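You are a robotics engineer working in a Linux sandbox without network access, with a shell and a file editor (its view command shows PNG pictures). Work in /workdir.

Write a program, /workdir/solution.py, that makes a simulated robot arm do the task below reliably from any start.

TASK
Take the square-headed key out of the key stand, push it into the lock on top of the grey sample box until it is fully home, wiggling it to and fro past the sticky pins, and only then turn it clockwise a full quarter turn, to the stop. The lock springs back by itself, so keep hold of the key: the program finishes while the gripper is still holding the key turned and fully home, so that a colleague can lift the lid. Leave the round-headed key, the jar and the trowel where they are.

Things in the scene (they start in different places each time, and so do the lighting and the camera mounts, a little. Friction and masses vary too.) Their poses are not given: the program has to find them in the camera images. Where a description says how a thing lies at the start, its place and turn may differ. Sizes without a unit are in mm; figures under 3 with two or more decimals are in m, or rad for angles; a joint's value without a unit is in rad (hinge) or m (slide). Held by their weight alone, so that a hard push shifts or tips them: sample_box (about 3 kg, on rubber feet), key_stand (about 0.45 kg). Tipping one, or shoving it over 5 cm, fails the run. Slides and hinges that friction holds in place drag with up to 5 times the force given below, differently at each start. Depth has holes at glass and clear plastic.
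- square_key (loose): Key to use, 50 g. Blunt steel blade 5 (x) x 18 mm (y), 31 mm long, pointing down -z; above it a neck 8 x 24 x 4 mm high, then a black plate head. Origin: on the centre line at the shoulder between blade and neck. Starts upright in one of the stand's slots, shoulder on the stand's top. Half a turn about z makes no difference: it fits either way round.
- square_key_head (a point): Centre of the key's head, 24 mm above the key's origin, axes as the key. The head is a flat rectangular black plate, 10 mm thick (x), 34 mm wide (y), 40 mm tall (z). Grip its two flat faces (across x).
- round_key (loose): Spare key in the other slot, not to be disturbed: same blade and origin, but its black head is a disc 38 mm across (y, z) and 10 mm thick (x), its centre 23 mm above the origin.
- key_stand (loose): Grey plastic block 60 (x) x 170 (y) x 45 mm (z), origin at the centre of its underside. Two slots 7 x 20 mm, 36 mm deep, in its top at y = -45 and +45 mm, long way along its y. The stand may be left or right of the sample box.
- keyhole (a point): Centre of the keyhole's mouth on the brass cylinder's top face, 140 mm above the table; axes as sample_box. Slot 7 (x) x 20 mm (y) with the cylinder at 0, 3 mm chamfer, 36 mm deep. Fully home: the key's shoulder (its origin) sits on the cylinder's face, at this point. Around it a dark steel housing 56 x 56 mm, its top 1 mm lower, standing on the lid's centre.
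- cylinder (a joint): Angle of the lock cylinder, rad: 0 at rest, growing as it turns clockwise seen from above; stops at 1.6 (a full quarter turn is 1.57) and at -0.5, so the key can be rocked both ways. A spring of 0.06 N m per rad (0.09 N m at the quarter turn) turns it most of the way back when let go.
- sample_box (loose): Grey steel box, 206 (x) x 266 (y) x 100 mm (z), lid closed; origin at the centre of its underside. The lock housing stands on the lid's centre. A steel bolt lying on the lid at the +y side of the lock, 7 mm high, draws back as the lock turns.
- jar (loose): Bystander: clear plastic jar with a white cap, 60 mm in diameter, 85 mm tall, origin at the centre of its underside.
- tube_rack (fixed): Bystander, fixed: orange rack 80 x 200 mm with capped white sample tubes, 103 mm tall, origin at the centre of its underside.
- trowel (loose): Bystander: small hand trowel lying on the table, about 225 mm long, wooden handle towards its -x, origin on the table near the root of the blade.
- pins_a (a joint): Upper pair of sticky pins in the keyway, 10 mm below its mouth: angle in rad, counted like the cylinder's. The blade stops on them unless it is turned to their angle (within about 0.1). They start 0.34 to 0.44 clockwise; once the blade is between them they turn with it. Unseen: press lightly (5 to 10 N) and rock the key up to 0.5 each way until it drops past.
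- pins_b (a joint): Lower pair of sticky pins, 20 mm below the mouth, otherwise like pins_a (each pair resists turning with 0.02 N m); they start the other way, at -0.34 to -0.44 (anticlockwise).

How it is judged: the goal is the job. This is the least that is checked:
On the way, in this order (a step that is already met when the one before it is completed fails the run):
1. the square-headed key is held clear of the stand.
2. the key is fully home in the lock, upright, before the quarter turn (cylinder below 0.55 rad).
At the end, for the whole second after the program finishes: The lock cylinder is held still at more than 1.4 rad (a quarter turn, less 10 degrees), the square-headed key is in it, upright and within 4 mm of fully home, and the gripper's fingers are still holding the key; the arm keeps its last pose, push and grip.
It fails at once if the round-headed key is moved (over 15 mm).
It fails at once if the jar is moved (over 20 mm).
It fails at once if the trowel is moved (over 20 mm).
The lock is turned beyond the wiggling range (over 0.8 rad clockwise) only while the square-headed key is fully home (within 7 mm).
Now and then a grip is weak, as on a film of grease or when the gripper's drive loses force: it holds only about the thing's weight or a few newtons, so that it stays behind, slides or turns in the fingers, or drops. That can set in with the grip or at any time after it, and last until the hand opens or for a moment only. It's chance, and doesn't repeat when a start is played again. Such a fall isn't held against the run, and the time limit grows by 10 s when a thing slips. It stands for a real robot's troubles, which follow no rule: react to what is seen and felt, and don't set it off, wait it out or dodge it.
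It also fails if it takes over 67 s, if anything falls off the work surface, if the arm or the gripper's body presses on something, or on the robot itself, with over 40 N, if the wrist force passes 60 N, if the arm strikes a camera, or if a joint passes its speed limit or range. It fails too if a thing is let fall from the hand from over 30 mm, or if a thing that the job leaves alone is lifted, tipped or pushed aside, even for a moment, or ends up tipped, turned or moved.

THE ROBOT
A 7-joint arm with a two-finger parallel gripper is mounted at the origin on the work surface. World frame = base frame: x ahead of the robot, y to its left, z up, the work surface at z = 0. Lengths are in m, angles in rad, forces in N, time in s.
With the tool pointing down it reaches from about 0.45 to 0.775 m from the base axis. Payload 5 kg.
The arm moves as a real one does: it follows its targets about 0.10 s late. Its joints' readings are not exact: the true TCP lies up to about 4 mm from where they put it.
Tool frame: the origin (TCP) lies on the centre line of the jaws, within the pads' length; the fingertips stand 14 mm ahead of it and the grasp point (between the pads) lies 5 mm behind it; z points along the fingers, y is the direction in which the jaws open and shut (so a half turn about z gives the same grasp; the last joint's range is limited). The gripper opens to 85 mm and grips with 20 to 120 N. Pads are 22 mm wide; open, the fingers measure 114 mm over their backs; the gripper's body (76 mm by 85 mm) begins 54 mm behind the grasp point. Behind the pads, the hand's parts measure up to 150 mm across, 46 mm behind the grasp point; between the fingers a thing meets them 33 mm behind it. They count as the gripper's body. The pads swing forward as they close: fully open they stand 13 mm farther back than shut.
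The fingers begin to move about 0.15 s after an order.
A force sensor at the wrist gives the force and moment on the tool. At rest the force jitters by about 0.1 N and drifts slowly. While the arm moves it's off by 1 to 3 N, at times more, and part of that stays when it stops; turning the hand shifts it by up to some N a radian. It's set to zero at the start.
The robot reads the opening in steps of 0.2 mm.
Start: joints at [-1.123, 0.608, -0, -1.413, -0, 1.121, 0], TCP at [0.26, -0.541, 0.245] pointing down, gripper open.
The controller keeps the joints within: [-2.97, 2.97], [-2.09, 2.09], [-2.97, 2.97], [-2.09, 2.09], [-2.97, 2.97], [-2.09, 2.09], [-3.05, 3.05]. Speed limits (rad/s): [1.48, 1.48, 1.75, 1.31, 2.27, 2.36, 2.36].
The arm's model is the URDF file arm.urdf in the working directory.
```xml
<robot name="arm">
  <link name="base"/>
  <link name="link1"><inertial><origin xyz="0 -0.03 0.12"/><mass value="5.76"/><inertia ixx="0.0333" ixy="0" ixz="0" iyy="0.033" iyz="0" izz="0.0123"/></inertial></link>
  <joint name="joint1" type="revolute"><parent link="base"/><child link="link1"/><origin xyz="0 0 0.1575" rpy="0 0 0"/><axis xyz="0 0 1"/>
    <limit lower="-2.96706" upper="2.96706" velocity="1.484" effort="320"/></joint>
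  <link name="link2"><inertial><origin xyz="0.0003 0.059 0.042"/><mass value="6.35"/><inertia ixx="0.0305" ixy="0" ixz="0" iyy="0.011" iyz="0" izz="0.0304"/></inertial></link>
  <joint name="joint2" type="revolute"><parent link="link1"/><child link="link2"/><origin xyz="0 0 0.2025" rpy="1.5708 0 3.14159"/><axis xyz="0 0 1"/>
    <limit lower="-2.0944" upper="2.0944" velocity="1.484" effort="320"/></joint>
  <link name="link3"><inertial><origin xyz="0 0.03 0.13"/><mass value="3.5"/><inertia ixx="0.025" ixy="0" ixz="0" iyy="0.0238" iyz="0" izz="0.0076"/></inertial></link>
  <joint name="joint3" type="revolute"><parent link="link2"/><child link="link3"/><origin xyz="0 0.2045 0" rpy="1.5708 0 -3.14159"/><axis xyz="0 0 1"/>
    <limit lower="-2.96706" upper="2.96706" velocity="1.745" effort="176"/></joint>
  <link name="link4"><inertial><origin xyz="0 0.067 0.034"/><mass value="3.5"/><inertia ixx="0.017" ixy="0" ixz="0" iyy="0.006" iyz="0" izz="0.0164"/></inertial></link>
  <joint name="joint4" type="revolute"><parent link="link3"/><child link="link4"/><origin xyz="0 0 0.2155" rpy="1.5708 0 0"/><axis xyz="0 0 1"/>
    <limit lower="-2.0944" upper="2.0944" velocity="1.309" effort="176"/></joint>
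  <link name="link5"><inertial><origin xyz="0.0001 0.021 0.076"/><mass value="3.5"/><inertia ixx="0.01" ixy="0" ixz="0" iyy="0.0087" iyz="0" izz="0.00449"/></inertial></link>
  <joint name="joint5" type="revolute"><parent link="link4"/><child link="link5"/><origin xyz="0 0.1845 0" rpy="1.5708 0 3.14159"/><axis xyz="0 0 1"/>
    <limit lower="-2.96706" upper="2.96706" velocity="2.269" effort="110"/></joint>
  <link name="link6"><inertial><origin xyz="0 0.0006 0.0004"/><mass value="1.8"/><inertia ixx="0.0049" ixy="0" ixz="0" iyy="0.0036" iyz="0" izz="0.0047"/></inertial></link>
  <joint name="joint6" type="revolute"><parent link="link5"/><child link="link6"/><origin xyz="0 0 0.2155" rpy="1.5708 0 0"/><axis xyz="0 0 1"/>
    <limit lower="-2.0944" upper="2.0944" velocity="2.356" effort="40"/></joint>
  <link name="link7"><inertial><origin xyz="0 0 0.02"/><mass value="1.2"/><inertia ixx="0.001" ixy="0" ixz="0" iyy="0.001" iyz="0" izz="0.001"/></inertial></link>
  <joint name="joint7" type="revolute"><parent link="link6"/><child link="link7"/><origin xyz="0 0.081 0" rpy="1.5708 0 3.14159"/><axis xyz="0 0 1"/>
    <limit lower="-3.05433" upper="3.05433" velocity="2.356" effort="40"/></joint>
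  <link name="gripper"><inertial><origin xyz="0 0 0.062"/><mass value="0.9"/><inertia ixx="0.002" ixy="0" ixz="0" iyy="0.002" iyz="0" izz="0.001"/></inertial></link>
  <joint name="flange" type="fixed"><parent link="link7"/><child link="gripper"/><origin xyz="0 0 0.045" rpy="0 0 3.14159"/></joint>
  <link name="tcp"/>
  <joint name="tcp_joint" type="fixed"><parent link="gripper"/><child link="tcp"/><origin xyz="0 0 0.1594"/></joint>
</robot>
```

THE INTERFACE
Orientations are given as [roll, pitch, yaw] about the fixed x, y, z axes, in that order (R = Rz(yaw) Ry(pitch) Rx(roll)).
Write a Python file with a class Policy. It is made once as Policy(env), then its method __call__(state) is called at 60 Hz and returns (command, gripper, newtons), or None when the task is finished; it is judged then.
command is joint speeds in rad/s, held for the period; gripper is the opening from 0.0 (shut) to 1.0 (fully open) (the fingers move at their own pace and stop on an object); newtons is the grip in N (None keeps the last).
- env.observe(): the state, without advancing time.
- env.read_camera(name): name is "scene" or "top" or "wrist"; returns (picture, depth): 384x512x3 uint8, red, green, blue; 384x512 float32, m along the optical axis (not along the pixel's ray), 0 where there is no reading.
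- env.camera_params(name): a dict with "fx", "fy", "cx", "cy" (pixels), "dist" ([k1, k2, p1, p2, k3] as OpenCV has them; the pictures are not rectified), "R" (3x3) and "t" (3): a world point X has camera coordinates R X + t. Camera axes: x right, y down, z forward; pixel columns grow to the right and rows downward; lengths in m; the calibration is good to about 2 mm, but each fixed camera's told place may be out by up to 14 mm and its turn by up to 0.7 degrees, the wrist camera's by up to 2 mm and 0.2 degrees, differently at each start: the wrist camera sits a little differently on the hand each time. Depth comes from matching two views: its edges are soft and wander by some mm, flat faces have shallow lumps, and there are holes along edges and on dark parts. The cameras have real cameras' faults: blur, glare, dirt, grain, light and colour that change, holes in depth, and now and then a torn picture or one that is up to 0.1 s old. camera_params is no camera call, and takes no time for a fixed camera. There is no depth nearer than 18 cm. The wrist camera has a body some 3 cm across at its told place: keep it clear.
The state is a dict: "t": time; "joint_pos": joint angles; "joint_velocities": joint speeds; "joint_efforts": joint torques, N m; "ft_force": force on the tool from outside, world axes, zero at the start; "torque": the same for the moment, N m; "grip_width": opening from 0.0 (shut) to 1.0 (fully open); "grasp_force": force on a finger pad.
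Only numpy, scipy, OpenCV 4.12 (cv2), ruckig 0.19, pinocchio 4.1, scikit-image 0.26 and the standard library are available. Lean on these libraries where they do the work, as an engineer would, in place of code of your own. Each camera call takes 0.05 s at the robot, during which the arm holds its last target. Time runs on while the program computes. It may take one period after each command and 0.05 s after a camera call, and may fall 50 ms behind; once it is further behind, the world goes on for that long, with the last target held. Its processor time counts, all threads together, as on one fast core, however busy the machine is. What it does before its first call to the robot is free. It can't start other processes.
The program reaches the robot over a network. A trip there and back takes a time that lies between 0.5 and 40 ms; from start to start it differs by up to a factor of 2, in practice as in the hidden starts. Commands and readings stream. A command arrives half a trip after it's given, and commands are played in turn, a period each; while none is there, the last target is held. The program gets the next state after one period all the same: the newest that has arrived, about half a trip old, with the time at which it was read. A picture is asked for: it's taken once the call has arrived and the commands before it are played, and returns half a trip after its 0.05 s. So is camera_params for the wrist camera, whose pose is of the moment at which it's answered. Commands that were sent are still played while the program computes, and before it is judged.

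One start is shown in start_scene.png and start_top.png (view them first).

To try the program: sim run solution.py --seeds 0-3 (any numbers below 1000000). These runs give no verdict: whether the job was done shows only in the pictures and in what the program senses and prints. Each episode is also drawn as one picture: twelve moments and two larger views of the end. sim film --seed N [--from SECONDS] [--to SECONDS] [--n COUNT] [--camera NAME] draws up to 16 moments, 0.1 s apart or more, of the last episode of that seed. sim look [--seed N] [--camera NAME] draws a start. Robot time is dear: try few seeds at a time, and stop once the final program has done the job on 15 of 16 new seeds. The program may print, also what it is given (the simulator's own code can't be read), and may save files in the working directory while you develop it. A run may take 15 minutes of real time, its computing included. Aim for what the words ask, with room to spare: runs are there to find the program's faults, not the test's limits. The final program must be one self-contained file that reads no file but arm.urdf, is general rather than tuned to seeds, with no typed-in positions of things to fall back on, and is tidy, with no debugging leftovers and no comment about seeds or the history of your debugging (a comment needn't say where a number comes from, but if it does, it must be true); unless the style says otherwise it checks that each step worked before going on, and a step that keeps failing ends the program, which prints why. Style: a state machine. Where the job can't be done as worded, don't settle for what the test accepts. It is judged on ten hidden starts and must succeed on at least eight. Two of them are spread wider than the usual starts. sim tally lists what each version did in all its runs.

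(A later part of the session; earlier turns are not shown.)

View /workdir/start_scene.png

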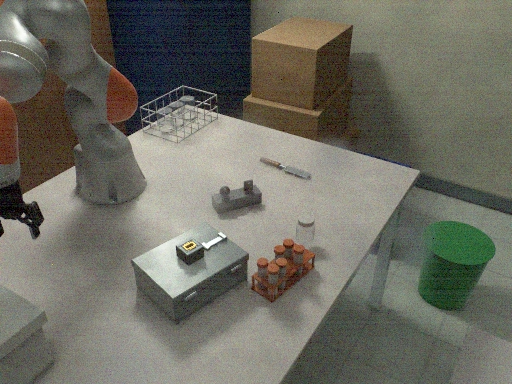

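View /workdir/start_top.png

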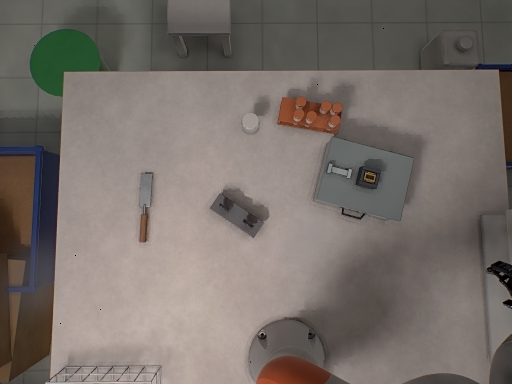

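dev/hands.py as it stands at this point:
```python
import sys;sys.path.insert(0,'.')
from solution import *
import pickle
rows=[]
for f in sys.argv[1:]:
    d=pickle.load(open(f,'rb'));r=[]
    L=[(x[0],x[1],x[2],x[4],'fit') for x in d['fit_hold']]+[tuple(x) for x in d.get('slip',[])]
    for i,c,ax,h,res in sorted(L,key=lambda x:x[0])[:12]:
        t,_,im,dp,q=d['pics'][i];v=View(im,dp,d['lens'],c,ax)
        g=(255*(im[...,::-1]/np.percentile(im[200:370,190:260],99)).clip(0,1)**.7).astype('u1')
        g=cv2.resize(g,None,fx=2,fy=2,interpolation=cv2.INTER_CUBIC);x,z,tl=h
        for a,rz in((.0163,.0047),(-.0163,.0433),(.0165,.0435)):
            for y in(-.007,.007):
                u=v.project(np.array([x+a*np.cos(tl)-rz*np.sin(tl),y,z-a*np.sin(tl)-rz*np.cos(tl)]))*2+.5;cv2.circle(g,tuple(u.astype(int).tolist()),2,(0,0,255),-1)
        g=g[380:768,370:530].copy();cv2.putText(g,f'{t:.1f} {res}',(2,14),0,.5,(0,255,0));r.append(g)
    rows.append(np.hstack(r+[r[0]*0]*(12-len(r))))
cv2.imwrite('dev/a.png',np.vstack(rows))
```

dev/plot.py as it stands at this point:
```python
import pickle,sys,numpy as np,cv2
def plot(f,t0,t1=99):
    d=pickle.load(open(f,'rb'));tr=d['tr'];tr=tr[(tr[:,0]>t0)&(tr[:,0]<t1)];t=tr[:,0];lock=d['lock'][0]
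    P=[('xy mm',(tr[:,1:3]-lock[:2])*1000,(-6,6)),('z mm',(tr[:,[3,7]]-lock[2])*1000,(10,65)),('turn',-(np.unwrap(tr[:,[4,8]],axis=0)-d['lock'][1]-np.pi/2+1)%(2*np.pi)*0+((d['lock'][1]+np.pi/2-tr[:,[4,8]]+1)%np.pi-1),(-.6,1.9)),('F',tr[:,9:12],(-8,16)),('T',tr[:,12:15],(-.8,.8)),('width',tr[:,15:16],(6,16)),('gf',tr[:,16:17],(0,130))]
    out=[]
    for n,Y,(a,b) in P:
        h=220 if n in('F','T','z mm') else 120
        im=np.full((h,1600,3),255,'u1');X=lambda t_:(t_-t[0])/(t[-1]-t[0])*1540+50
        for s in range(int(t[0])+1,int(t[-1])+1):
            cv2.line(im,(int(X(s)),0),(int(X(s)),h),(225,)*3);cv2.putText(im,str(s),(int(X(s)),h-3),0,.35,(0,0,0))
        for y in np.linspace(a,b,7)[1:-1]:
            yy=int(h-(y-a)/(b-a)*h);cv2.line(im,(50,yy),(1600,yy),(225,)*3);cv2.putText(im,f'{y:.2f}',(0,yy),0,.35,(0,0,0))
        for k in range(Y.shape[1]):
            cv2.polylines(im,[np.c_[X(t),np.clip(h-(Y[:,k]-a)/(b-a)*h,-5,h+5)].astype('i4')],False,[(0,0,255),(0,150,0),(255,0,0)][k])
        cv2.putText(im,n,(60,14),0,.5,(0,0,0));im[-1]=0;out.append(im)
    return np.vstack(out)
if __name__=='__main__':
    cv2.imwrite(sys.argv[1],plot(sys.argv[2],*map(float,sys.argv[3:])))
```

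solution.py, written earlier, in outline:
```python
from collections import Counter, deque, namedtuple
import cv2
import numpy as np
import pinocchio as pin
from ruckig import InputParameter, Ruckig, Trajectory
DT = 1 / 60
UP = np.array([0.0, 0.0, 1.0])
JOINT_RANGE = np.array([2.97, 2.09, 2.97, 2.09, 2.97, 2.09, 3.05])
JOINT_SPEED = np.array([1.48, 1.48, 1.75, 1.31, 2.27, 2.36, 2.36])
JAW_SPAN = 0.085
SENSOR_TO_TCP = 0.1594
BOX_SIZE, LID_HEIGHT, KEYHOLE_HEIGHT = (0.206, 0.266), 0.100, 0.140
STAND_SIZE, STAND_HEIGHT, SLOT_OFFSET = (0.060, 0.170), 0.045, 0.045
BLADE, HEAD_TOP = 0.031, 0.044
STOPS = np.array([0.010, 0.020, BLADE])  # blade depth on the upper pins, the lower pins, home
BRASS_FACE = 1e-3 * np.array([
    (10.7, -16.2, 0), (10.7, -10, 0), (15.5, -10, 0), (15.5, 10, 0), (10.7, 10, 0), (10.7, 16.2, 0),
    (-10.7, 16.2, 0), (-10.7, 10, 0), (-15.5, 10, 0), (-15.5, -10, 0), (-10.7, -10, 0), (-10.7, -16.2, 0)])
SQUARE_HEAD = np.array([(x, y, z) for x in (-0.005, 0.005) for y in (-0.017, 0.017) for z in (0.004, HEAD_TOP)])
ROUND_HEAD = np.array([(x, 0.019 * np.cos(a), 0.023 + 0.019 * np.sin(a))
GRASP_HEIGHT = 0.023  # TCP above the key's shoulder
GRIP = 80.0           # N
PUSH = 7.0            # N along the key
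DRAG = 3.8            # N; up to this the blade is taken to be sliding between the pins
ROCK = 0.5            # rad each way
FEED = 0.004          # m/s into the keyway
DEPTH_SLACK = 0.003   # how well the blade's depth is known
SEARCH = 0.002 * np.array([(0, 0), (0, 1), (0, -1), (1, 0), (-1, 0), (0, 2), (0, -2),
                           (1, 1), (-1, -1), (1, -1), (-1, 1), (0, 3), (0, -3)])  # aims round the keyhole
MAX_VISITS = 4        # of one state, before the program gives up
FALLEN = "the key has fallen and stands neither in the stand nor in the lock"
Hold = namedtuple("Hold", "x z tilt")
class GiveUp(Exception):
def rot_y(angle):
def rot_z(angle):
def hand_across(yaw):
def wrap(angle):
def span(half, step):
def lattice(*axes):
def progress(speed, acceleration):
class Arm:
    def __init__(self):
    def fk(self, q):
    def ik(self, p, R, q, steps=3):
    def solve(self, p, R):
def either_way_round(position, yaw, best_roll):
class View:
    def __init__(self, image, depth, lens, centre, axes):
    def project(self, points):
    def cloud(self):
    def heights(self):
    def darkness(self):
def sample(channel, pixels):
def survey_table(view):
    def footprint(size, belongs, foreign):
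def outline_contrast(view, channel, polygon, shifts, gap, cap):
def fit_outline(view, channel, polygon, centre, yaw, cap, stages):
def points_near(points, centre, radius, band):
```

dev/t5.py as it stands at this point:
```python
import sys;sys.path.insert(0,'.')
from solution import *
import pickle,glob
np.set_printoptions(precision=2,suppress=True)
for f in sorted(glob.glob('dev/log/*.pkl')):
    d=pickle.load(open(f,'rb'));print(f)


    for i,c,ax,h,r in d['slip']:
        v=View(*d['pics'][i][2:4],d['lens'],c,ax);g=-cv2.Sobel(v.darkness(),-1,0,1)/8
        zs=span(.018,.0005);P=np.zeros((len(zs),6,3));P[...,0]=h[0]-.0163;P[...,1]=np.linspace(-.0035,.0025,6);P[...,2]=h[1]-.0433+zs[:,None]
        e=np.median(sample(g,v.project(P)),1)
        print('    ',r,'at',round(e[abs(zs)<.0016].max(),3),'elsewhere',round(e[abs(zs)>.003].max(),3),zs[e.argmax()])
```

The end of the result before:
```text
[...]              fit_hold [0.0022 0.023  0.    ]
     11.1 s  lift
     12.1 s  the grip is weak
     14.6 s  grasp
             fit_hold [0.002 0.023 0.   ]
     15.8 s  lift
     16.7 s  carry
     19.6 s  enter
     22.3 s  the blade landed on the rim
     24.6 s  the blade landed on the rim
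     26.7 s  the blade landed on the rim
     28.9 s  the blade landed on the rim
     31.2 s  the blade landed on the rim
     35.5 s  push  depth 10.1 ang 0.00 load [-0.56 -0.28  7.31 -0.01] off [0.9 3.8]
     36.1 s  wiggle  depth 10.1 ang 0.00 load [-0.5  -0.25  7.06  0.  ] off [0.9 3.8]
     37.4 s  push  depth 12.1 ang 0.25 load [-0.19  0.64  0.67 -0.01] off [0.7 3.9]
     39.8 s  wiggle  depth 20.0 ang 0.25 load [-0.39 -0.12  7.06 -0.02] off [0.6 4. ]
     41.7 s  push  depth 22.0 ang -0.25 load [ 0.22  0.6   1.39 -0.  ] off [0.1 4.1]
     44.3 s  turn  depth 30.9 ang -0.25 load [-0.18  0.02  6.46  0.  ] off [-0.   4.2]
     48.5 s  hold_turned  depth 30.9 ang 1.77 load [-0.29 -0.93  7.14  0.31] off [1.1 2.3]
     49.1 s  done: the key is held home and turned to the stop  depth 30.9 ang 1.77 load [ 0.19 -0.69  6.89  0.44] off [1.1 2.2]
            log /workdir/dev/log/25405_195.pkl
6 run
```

```bash
cd /workdir; python dev/hands.py dev/log/25352_180.pkl dev/log/25360_130.pkl dev/log/25357_290.pkl dev/log/25405_195.pkl;python dev/plot.py dev/b.png dev/log/25357_290.pkl 9 24; python dev/plot.py dev/c.png dev/log/25405_195.pkl 10 37
```

View /workdir/dev/a.png

View /workdir/dev/b.png

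View /workdir/dev/c.png

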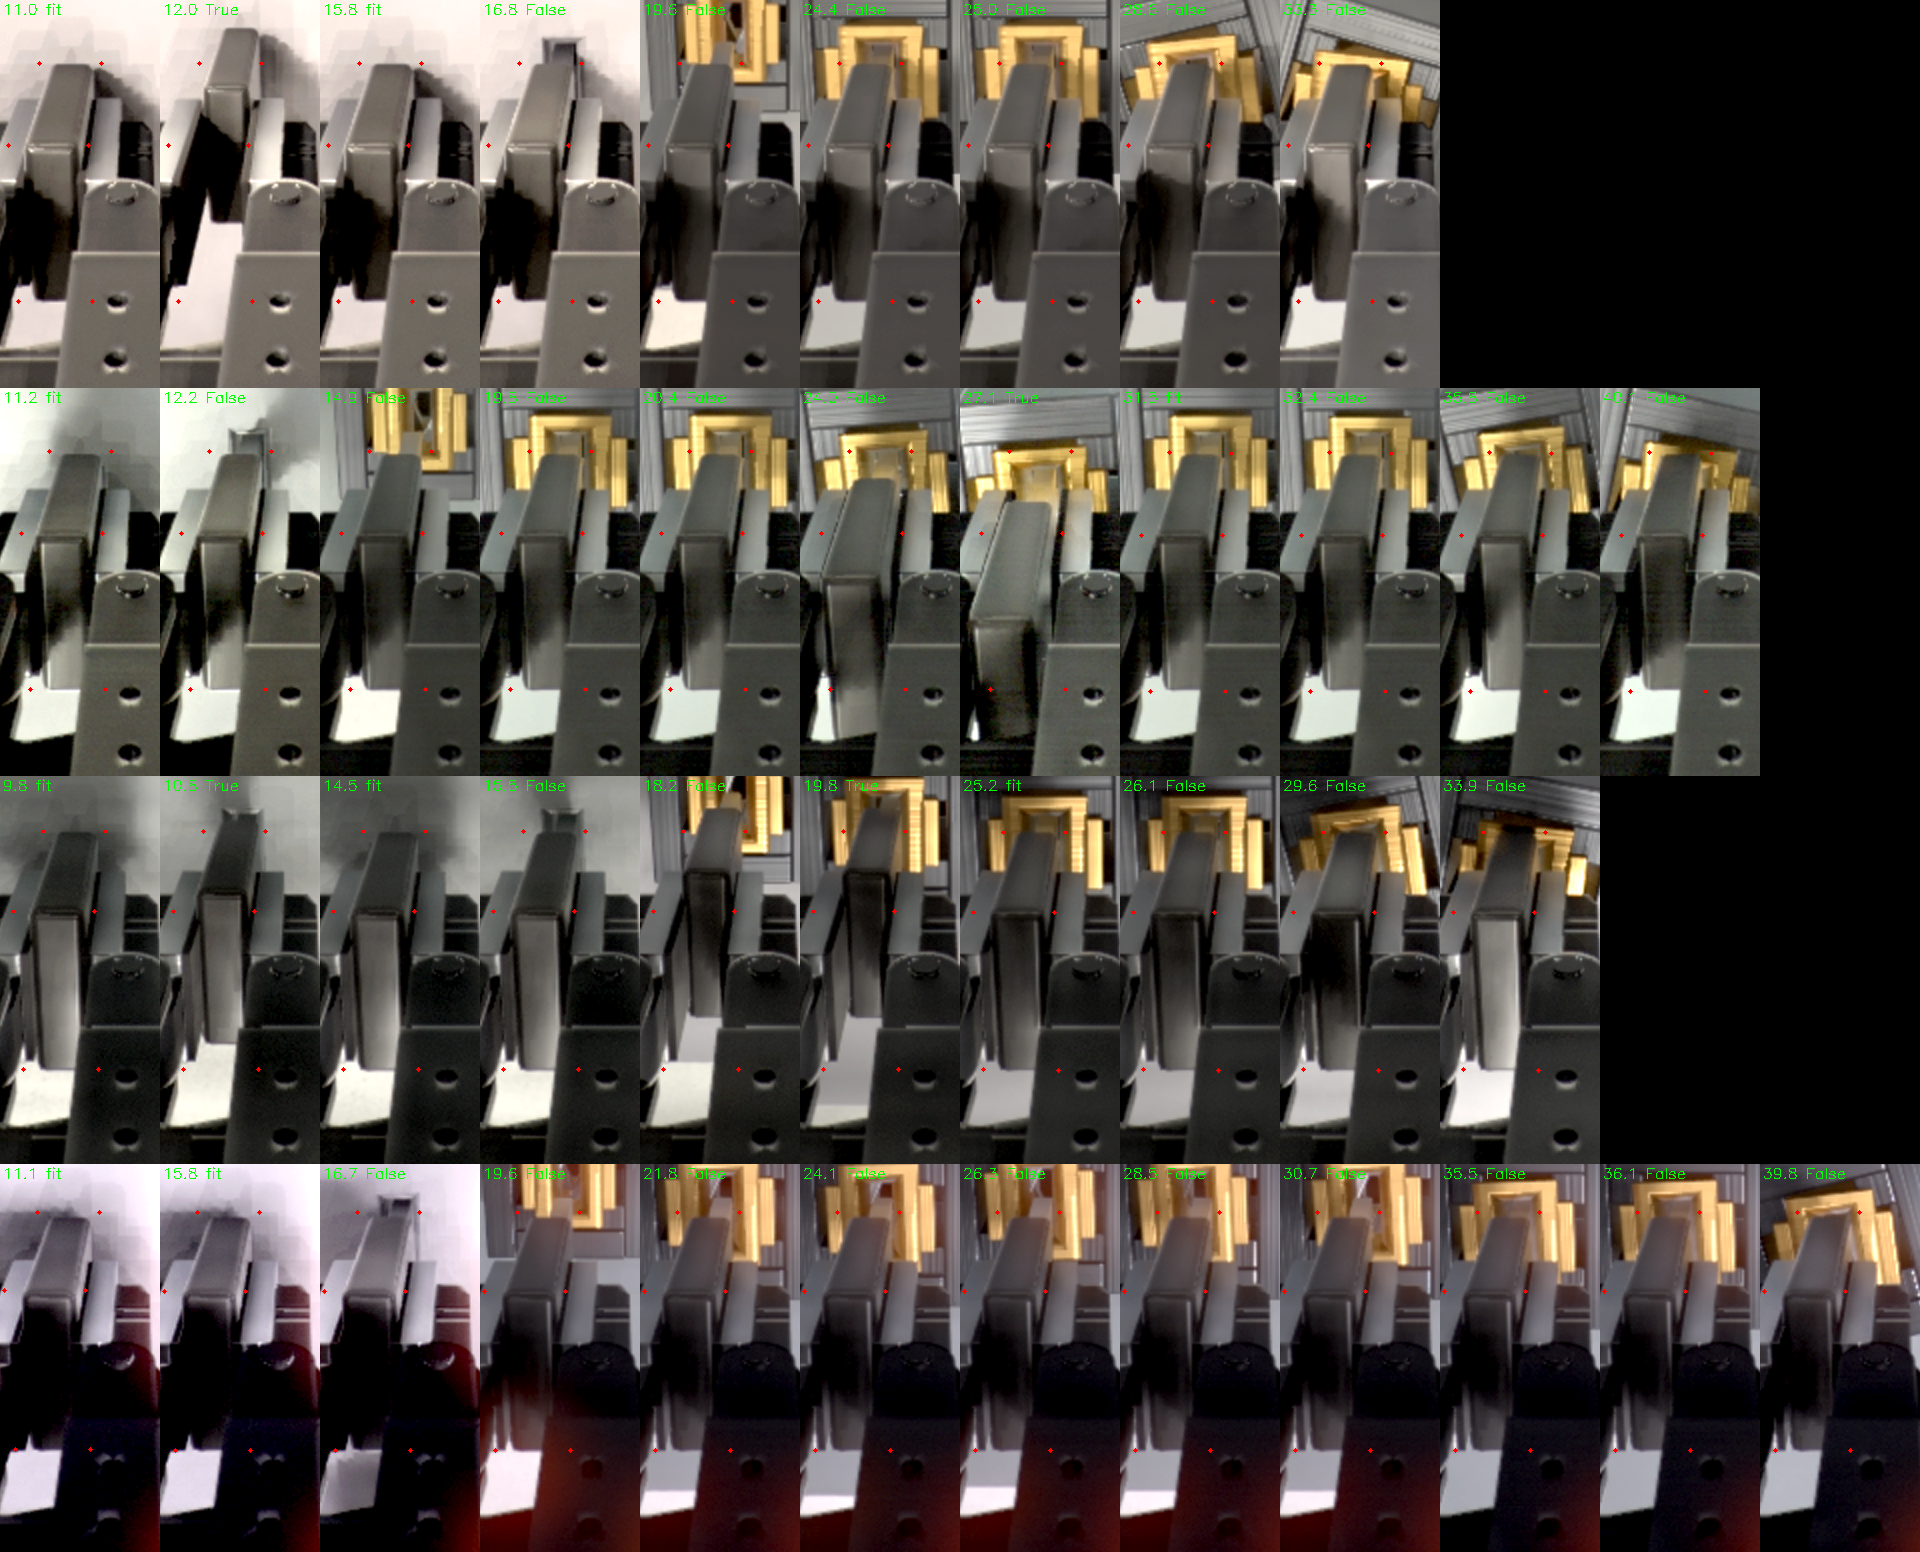

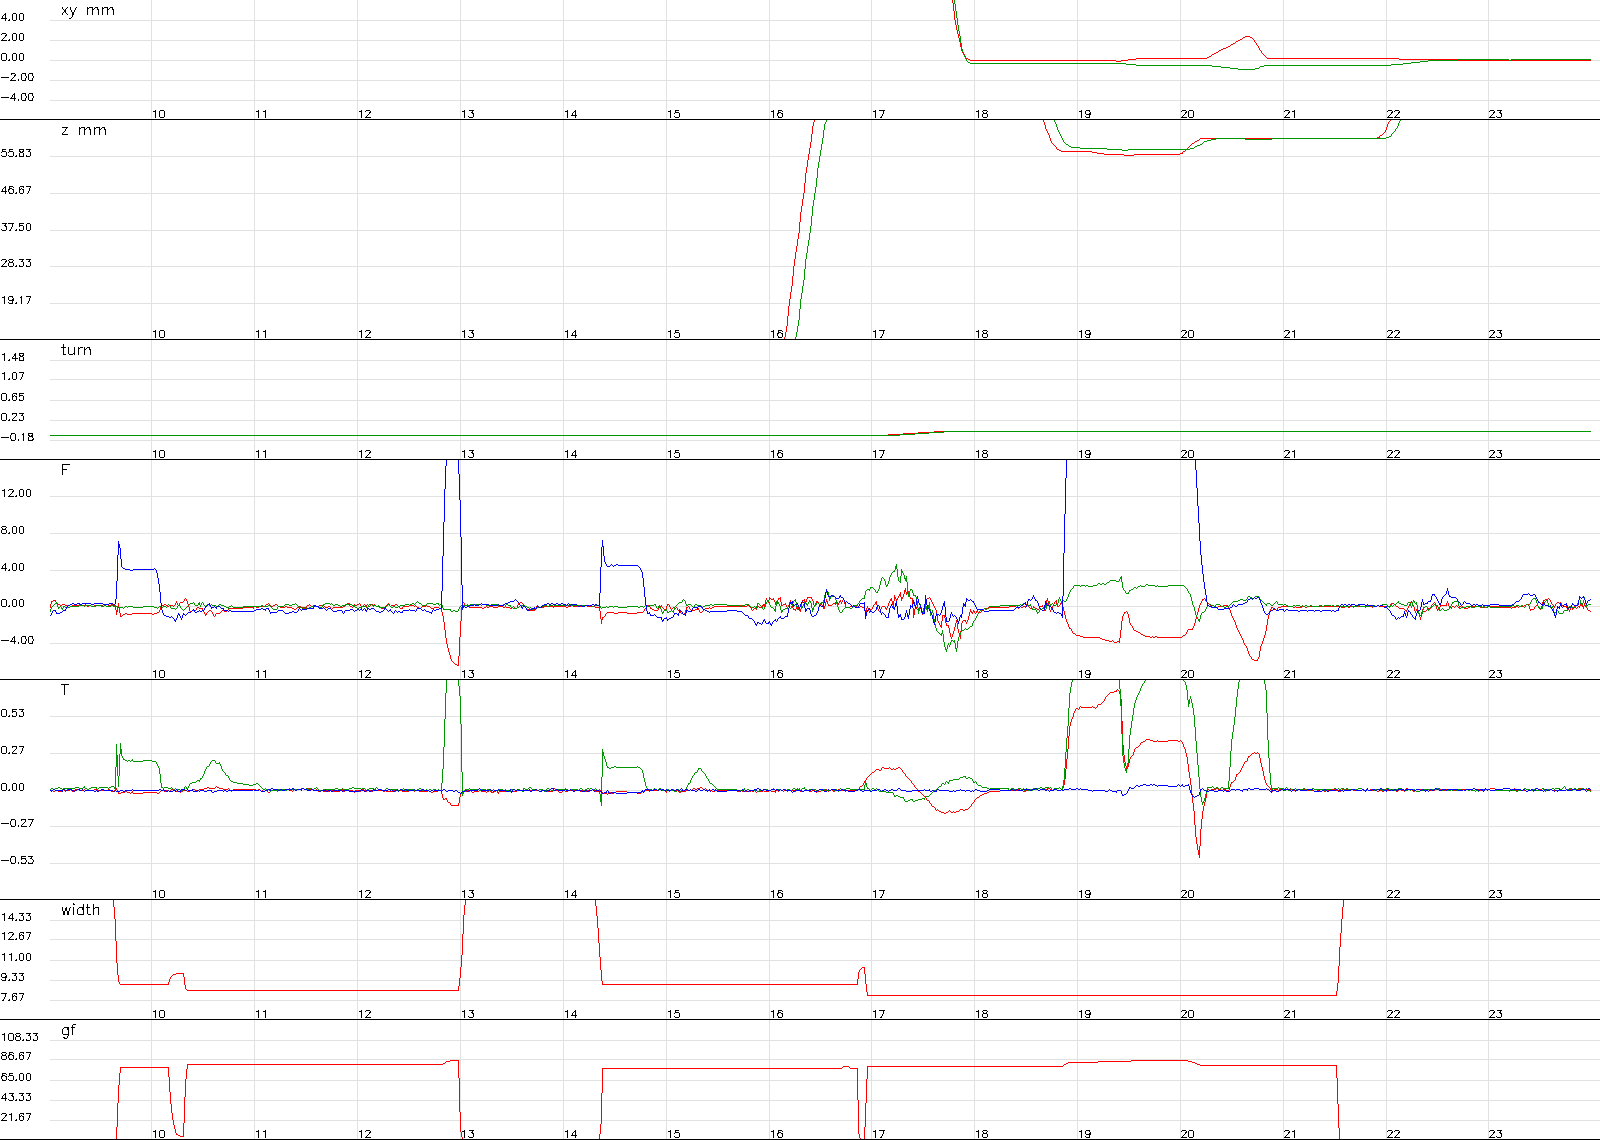

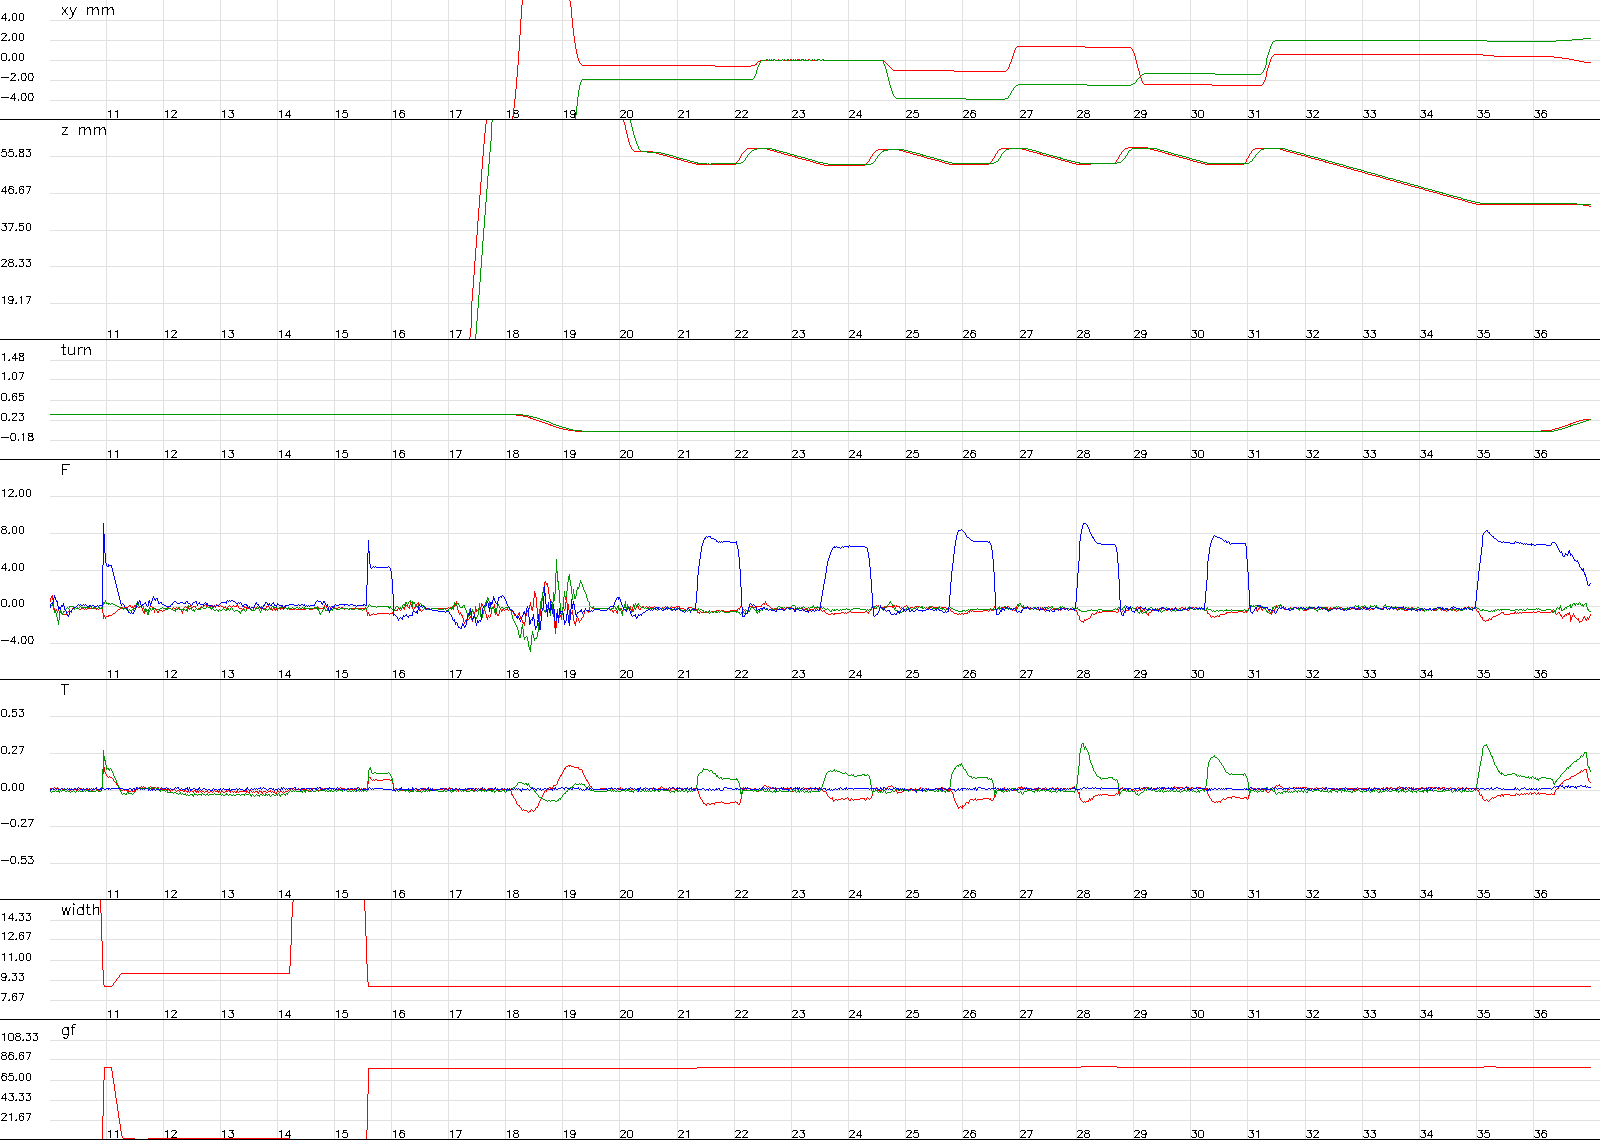

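```bash
cd /workdir; cat > dev/t7.py <<'E'
import sys;sys.path.insert(0,'.')
from solution import *
import pickle,glob
np.set_printoptions(precision=2,suppress=True,linewidth=200)
def edges(view,holds):
    dk=view.darkness();g=cv2.Sobel(dk,-1,0,1)/8
    x,z,tilt=holds.T;out=[]
    for ahead,rise,ch in ((0.0161,0.0048,g),(-0.0161,0.0432,-g),(0.0158,0.0436,cv2.dilate(np.abs(g),np.ones((3,1))))):
        P=np.empty((len(holds),7,3));P[...,0]=(x+ahead)[:,None];P[...,1]=np.linspace(-.004,.0015,7) if ahead<0 else np.linspace(-.003,.003,7);P[...,2]=(z-rise)[:,None]
        out.append(np.sort(sample(ch,view.project(P)),1)[:,2])
    return out
true={('25352_180',12.0),('25360_130',24.0),('25360_130',27.1),('25357_290',10.8),('25357_290',18.2),('25357_290',19.8)}
U=[];S=[];Y=[]
for f in sorted(glob.glob('dev/log/*.pkl')):
    d=pickle.load(open(f,'rb'));name=f[8:-4]
    i,c,ax,_,h=d['fit_hold'][0];v=View(*d['pics'][i][2:4],d['lens'],c,ax)
    ray=np.array([.0161,0,.0182])-c;ray/=ray[2]
    xs,ss=lattice(span(.005,.0001),span(.004,.0002)).T
    H=np.c_[xs+ray[0]*ss,.023+ss,0*ss];e=edges(v,H);k=(np.tanh(e[0]/.5)+np.tanh(e[1]/.5)).argmax()
    print(name,'old x',round(h[0]*1e3,1),'new x',round(xs[k]*1e3,1),'s',round(ss[k]*1e3,1),e[0][k].round(2),e[1][k].round(2),end=' | ')
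    ref=H[k];x0=h[0]
    for i,c,ax,h,r in d['slip']:
        v=View(*d['pics'][i][2:4],d['lens'],c,ax)
        dx,dz=lattice(span(.0004,.0002),span(.026,.0005)).T
        e=edges(v,ref+np.c_[dx+h[0]-x0,dz,0*dz]);sc=sum(w*np.tanh(np.maximum(a,0)/k_) for w,a,k_ in zip((.7,1,.5),e,(.12,.2,.1)))
        m=sc[abs(dz)<.0016].max();al=sc[abs(dz)>.0026].max();t=(name,round(d['pics'][i][0],1)) in true
        print(('*' if t else '')+f'{m:.1f}/{al:.1f}',end=' ');(S if t else U).append(m-al)
    print()
print(np.sort(U)[:12],np.sort(S))
E
python dev/t7.py
```

```text
25078_204 old x 2.0 new x 1.6 s 1.4 0.32 0.71 | 1.4/1.3 1.7/0.8 1.4/0.7 1.4/0.7 1.5/1.0 2.0/1.1 1.7/1.0 
25078_295 old x 0.8 new x 0.6 s 0.0 0.24 0.65 | 1.4/0.6 1.7/0.5 1.4/0.8 1.4/0.8 1.4/0.8 1.8/0.9 1.9/1.0 
25079_100 old x 1.6 new x 1.6 s -0.4 0.24 0.42 | 1.6/1.0 2.0/1.0 1.7/1.0 1.7/1.0 1.7/1.0 1.8/1.0 1.3/1.2 
25091_130 old x 0.4 new x 0.8 s -1.2 0.1 0.3 | 1.1/0.9 1.9/0.9 1.6/1.0 1.6/1.0 1.7/0.9 1.9/0.9 1.1/0.8 1.9/1.0 1.1/0.7 
25195_214 old x 0.6 new x 0.7 s -0.2 0.34 0.57 | 1.7/0.8 2.0/0.9 1.7/0.7 1.7/0.6 2.0/1.0 2.0/0.8 
25196_180 old x 0.8 new x 0.7 s 1.0 0.32 0.54 | 1.3/0.9 1.8/1.2 1.6/1.3 1.6/1.3 1.5/1.0 1.8/1.1 
25197_130 old x 0.0 new x -0.3 s 1.0 0.2 0.2 | 1.8/1.0 2.0/0.8 1.9/0.9 1.9/0.9 1.8/0.9 1.9/1.1 
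25202_290 old x 0.2 new x 0.7 s -2.2 0.18 0.25 | 1.8/1.0 2.0/1.2 1.7/0.9 1.7/1.0 2.0/1.0 1.1/1.0 1.2/1.1 
25231_195 old x 2.0 new x 1.7 s 0.8 0.17 0.49 | 1.3/0.7 1.9/1.0 1.6/1.1 1.6/1.0 1.9/1.1 1.8/0.9 
25232_370 old x 0.8 new x 1.2 s -1.2 0.11 0.35 | 1.4/1.0 1.9/1.1 1.5/0.8 1.5/0.8 1.7/0.9 1.7/1.0 
25234_144 old x 1.0 new x 0.6 s 0.8 0.14 0.19 | 1.2/0.9 1.9/0.9 1.7/0.9 1.8/0.9 1.8/1.1 1.8/1.0 1.9/0.9 
25237_245 old x 1.2 new x 1.0 s 1.2 0.26 0.61 | 1.5/0.8 1.8/0.8 1.4/0.8 1.4/0.8 1.8/1.2 2.1/1.2 
25346_214 old x 0.8 new x 0.8 s -0.2 0.35 0.57 | 1.7/0.8 2.0/0.9 1.7/0.7 1.7/0.7 1.8/1.1 2.0/1.0 
25352_180 old x 0.4 new x 0.3 s 1.0 0.33 0.53 | *0.0/2.0 1.3/0.9 1.9/1.2 1.7/1.1 1.7/1.2 1.4/1.0 2.0/1.1 
25357_290 old x 0.4 new x 0.8 s -2.2 0.19 0.26 | *0.3/1.6 1.8/0.9 *0.7/1.9 *0.2/1.3 1.5/1.0 2.0/1.1 1.1/0.9 
25360_130 old x 0.2 new x -0.3 s 1.0 0.21 0.21 | 1.8/1.0 2.0/0.8 1.9/1.0 1.9/0.9 *0.5/1.5 *0.7/0.9 1.9/0.9 1.7/1.1 1.4/1.2 
25380_144 old x 0.8 new x 0.9 s 0.0 0.15 0.18 | 1.3/0.8 1.9/0.7 1.7/1.0 1.7/0.9 1.9/1.1 1.9/0.9 
25405_195 old x 2.2 new x 1.6 s 1.2 0.15 0.47 | 1.4/0.7 1.9/0.8 1.7/1.0 1.6/1.1 1.7/1.0 1.7/1.0 1.8/1.0 1.5/1.1 1.5/1.0 1.9/1.1 1.9/0.9 
[0.11 0.12 0.14 0.15 0.16 0.2  0.21 0.27 0.32 0.33 0.35 0.35] [-1.96 -1.38 -1.2  -1.13 -1.02 -0.26]
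```

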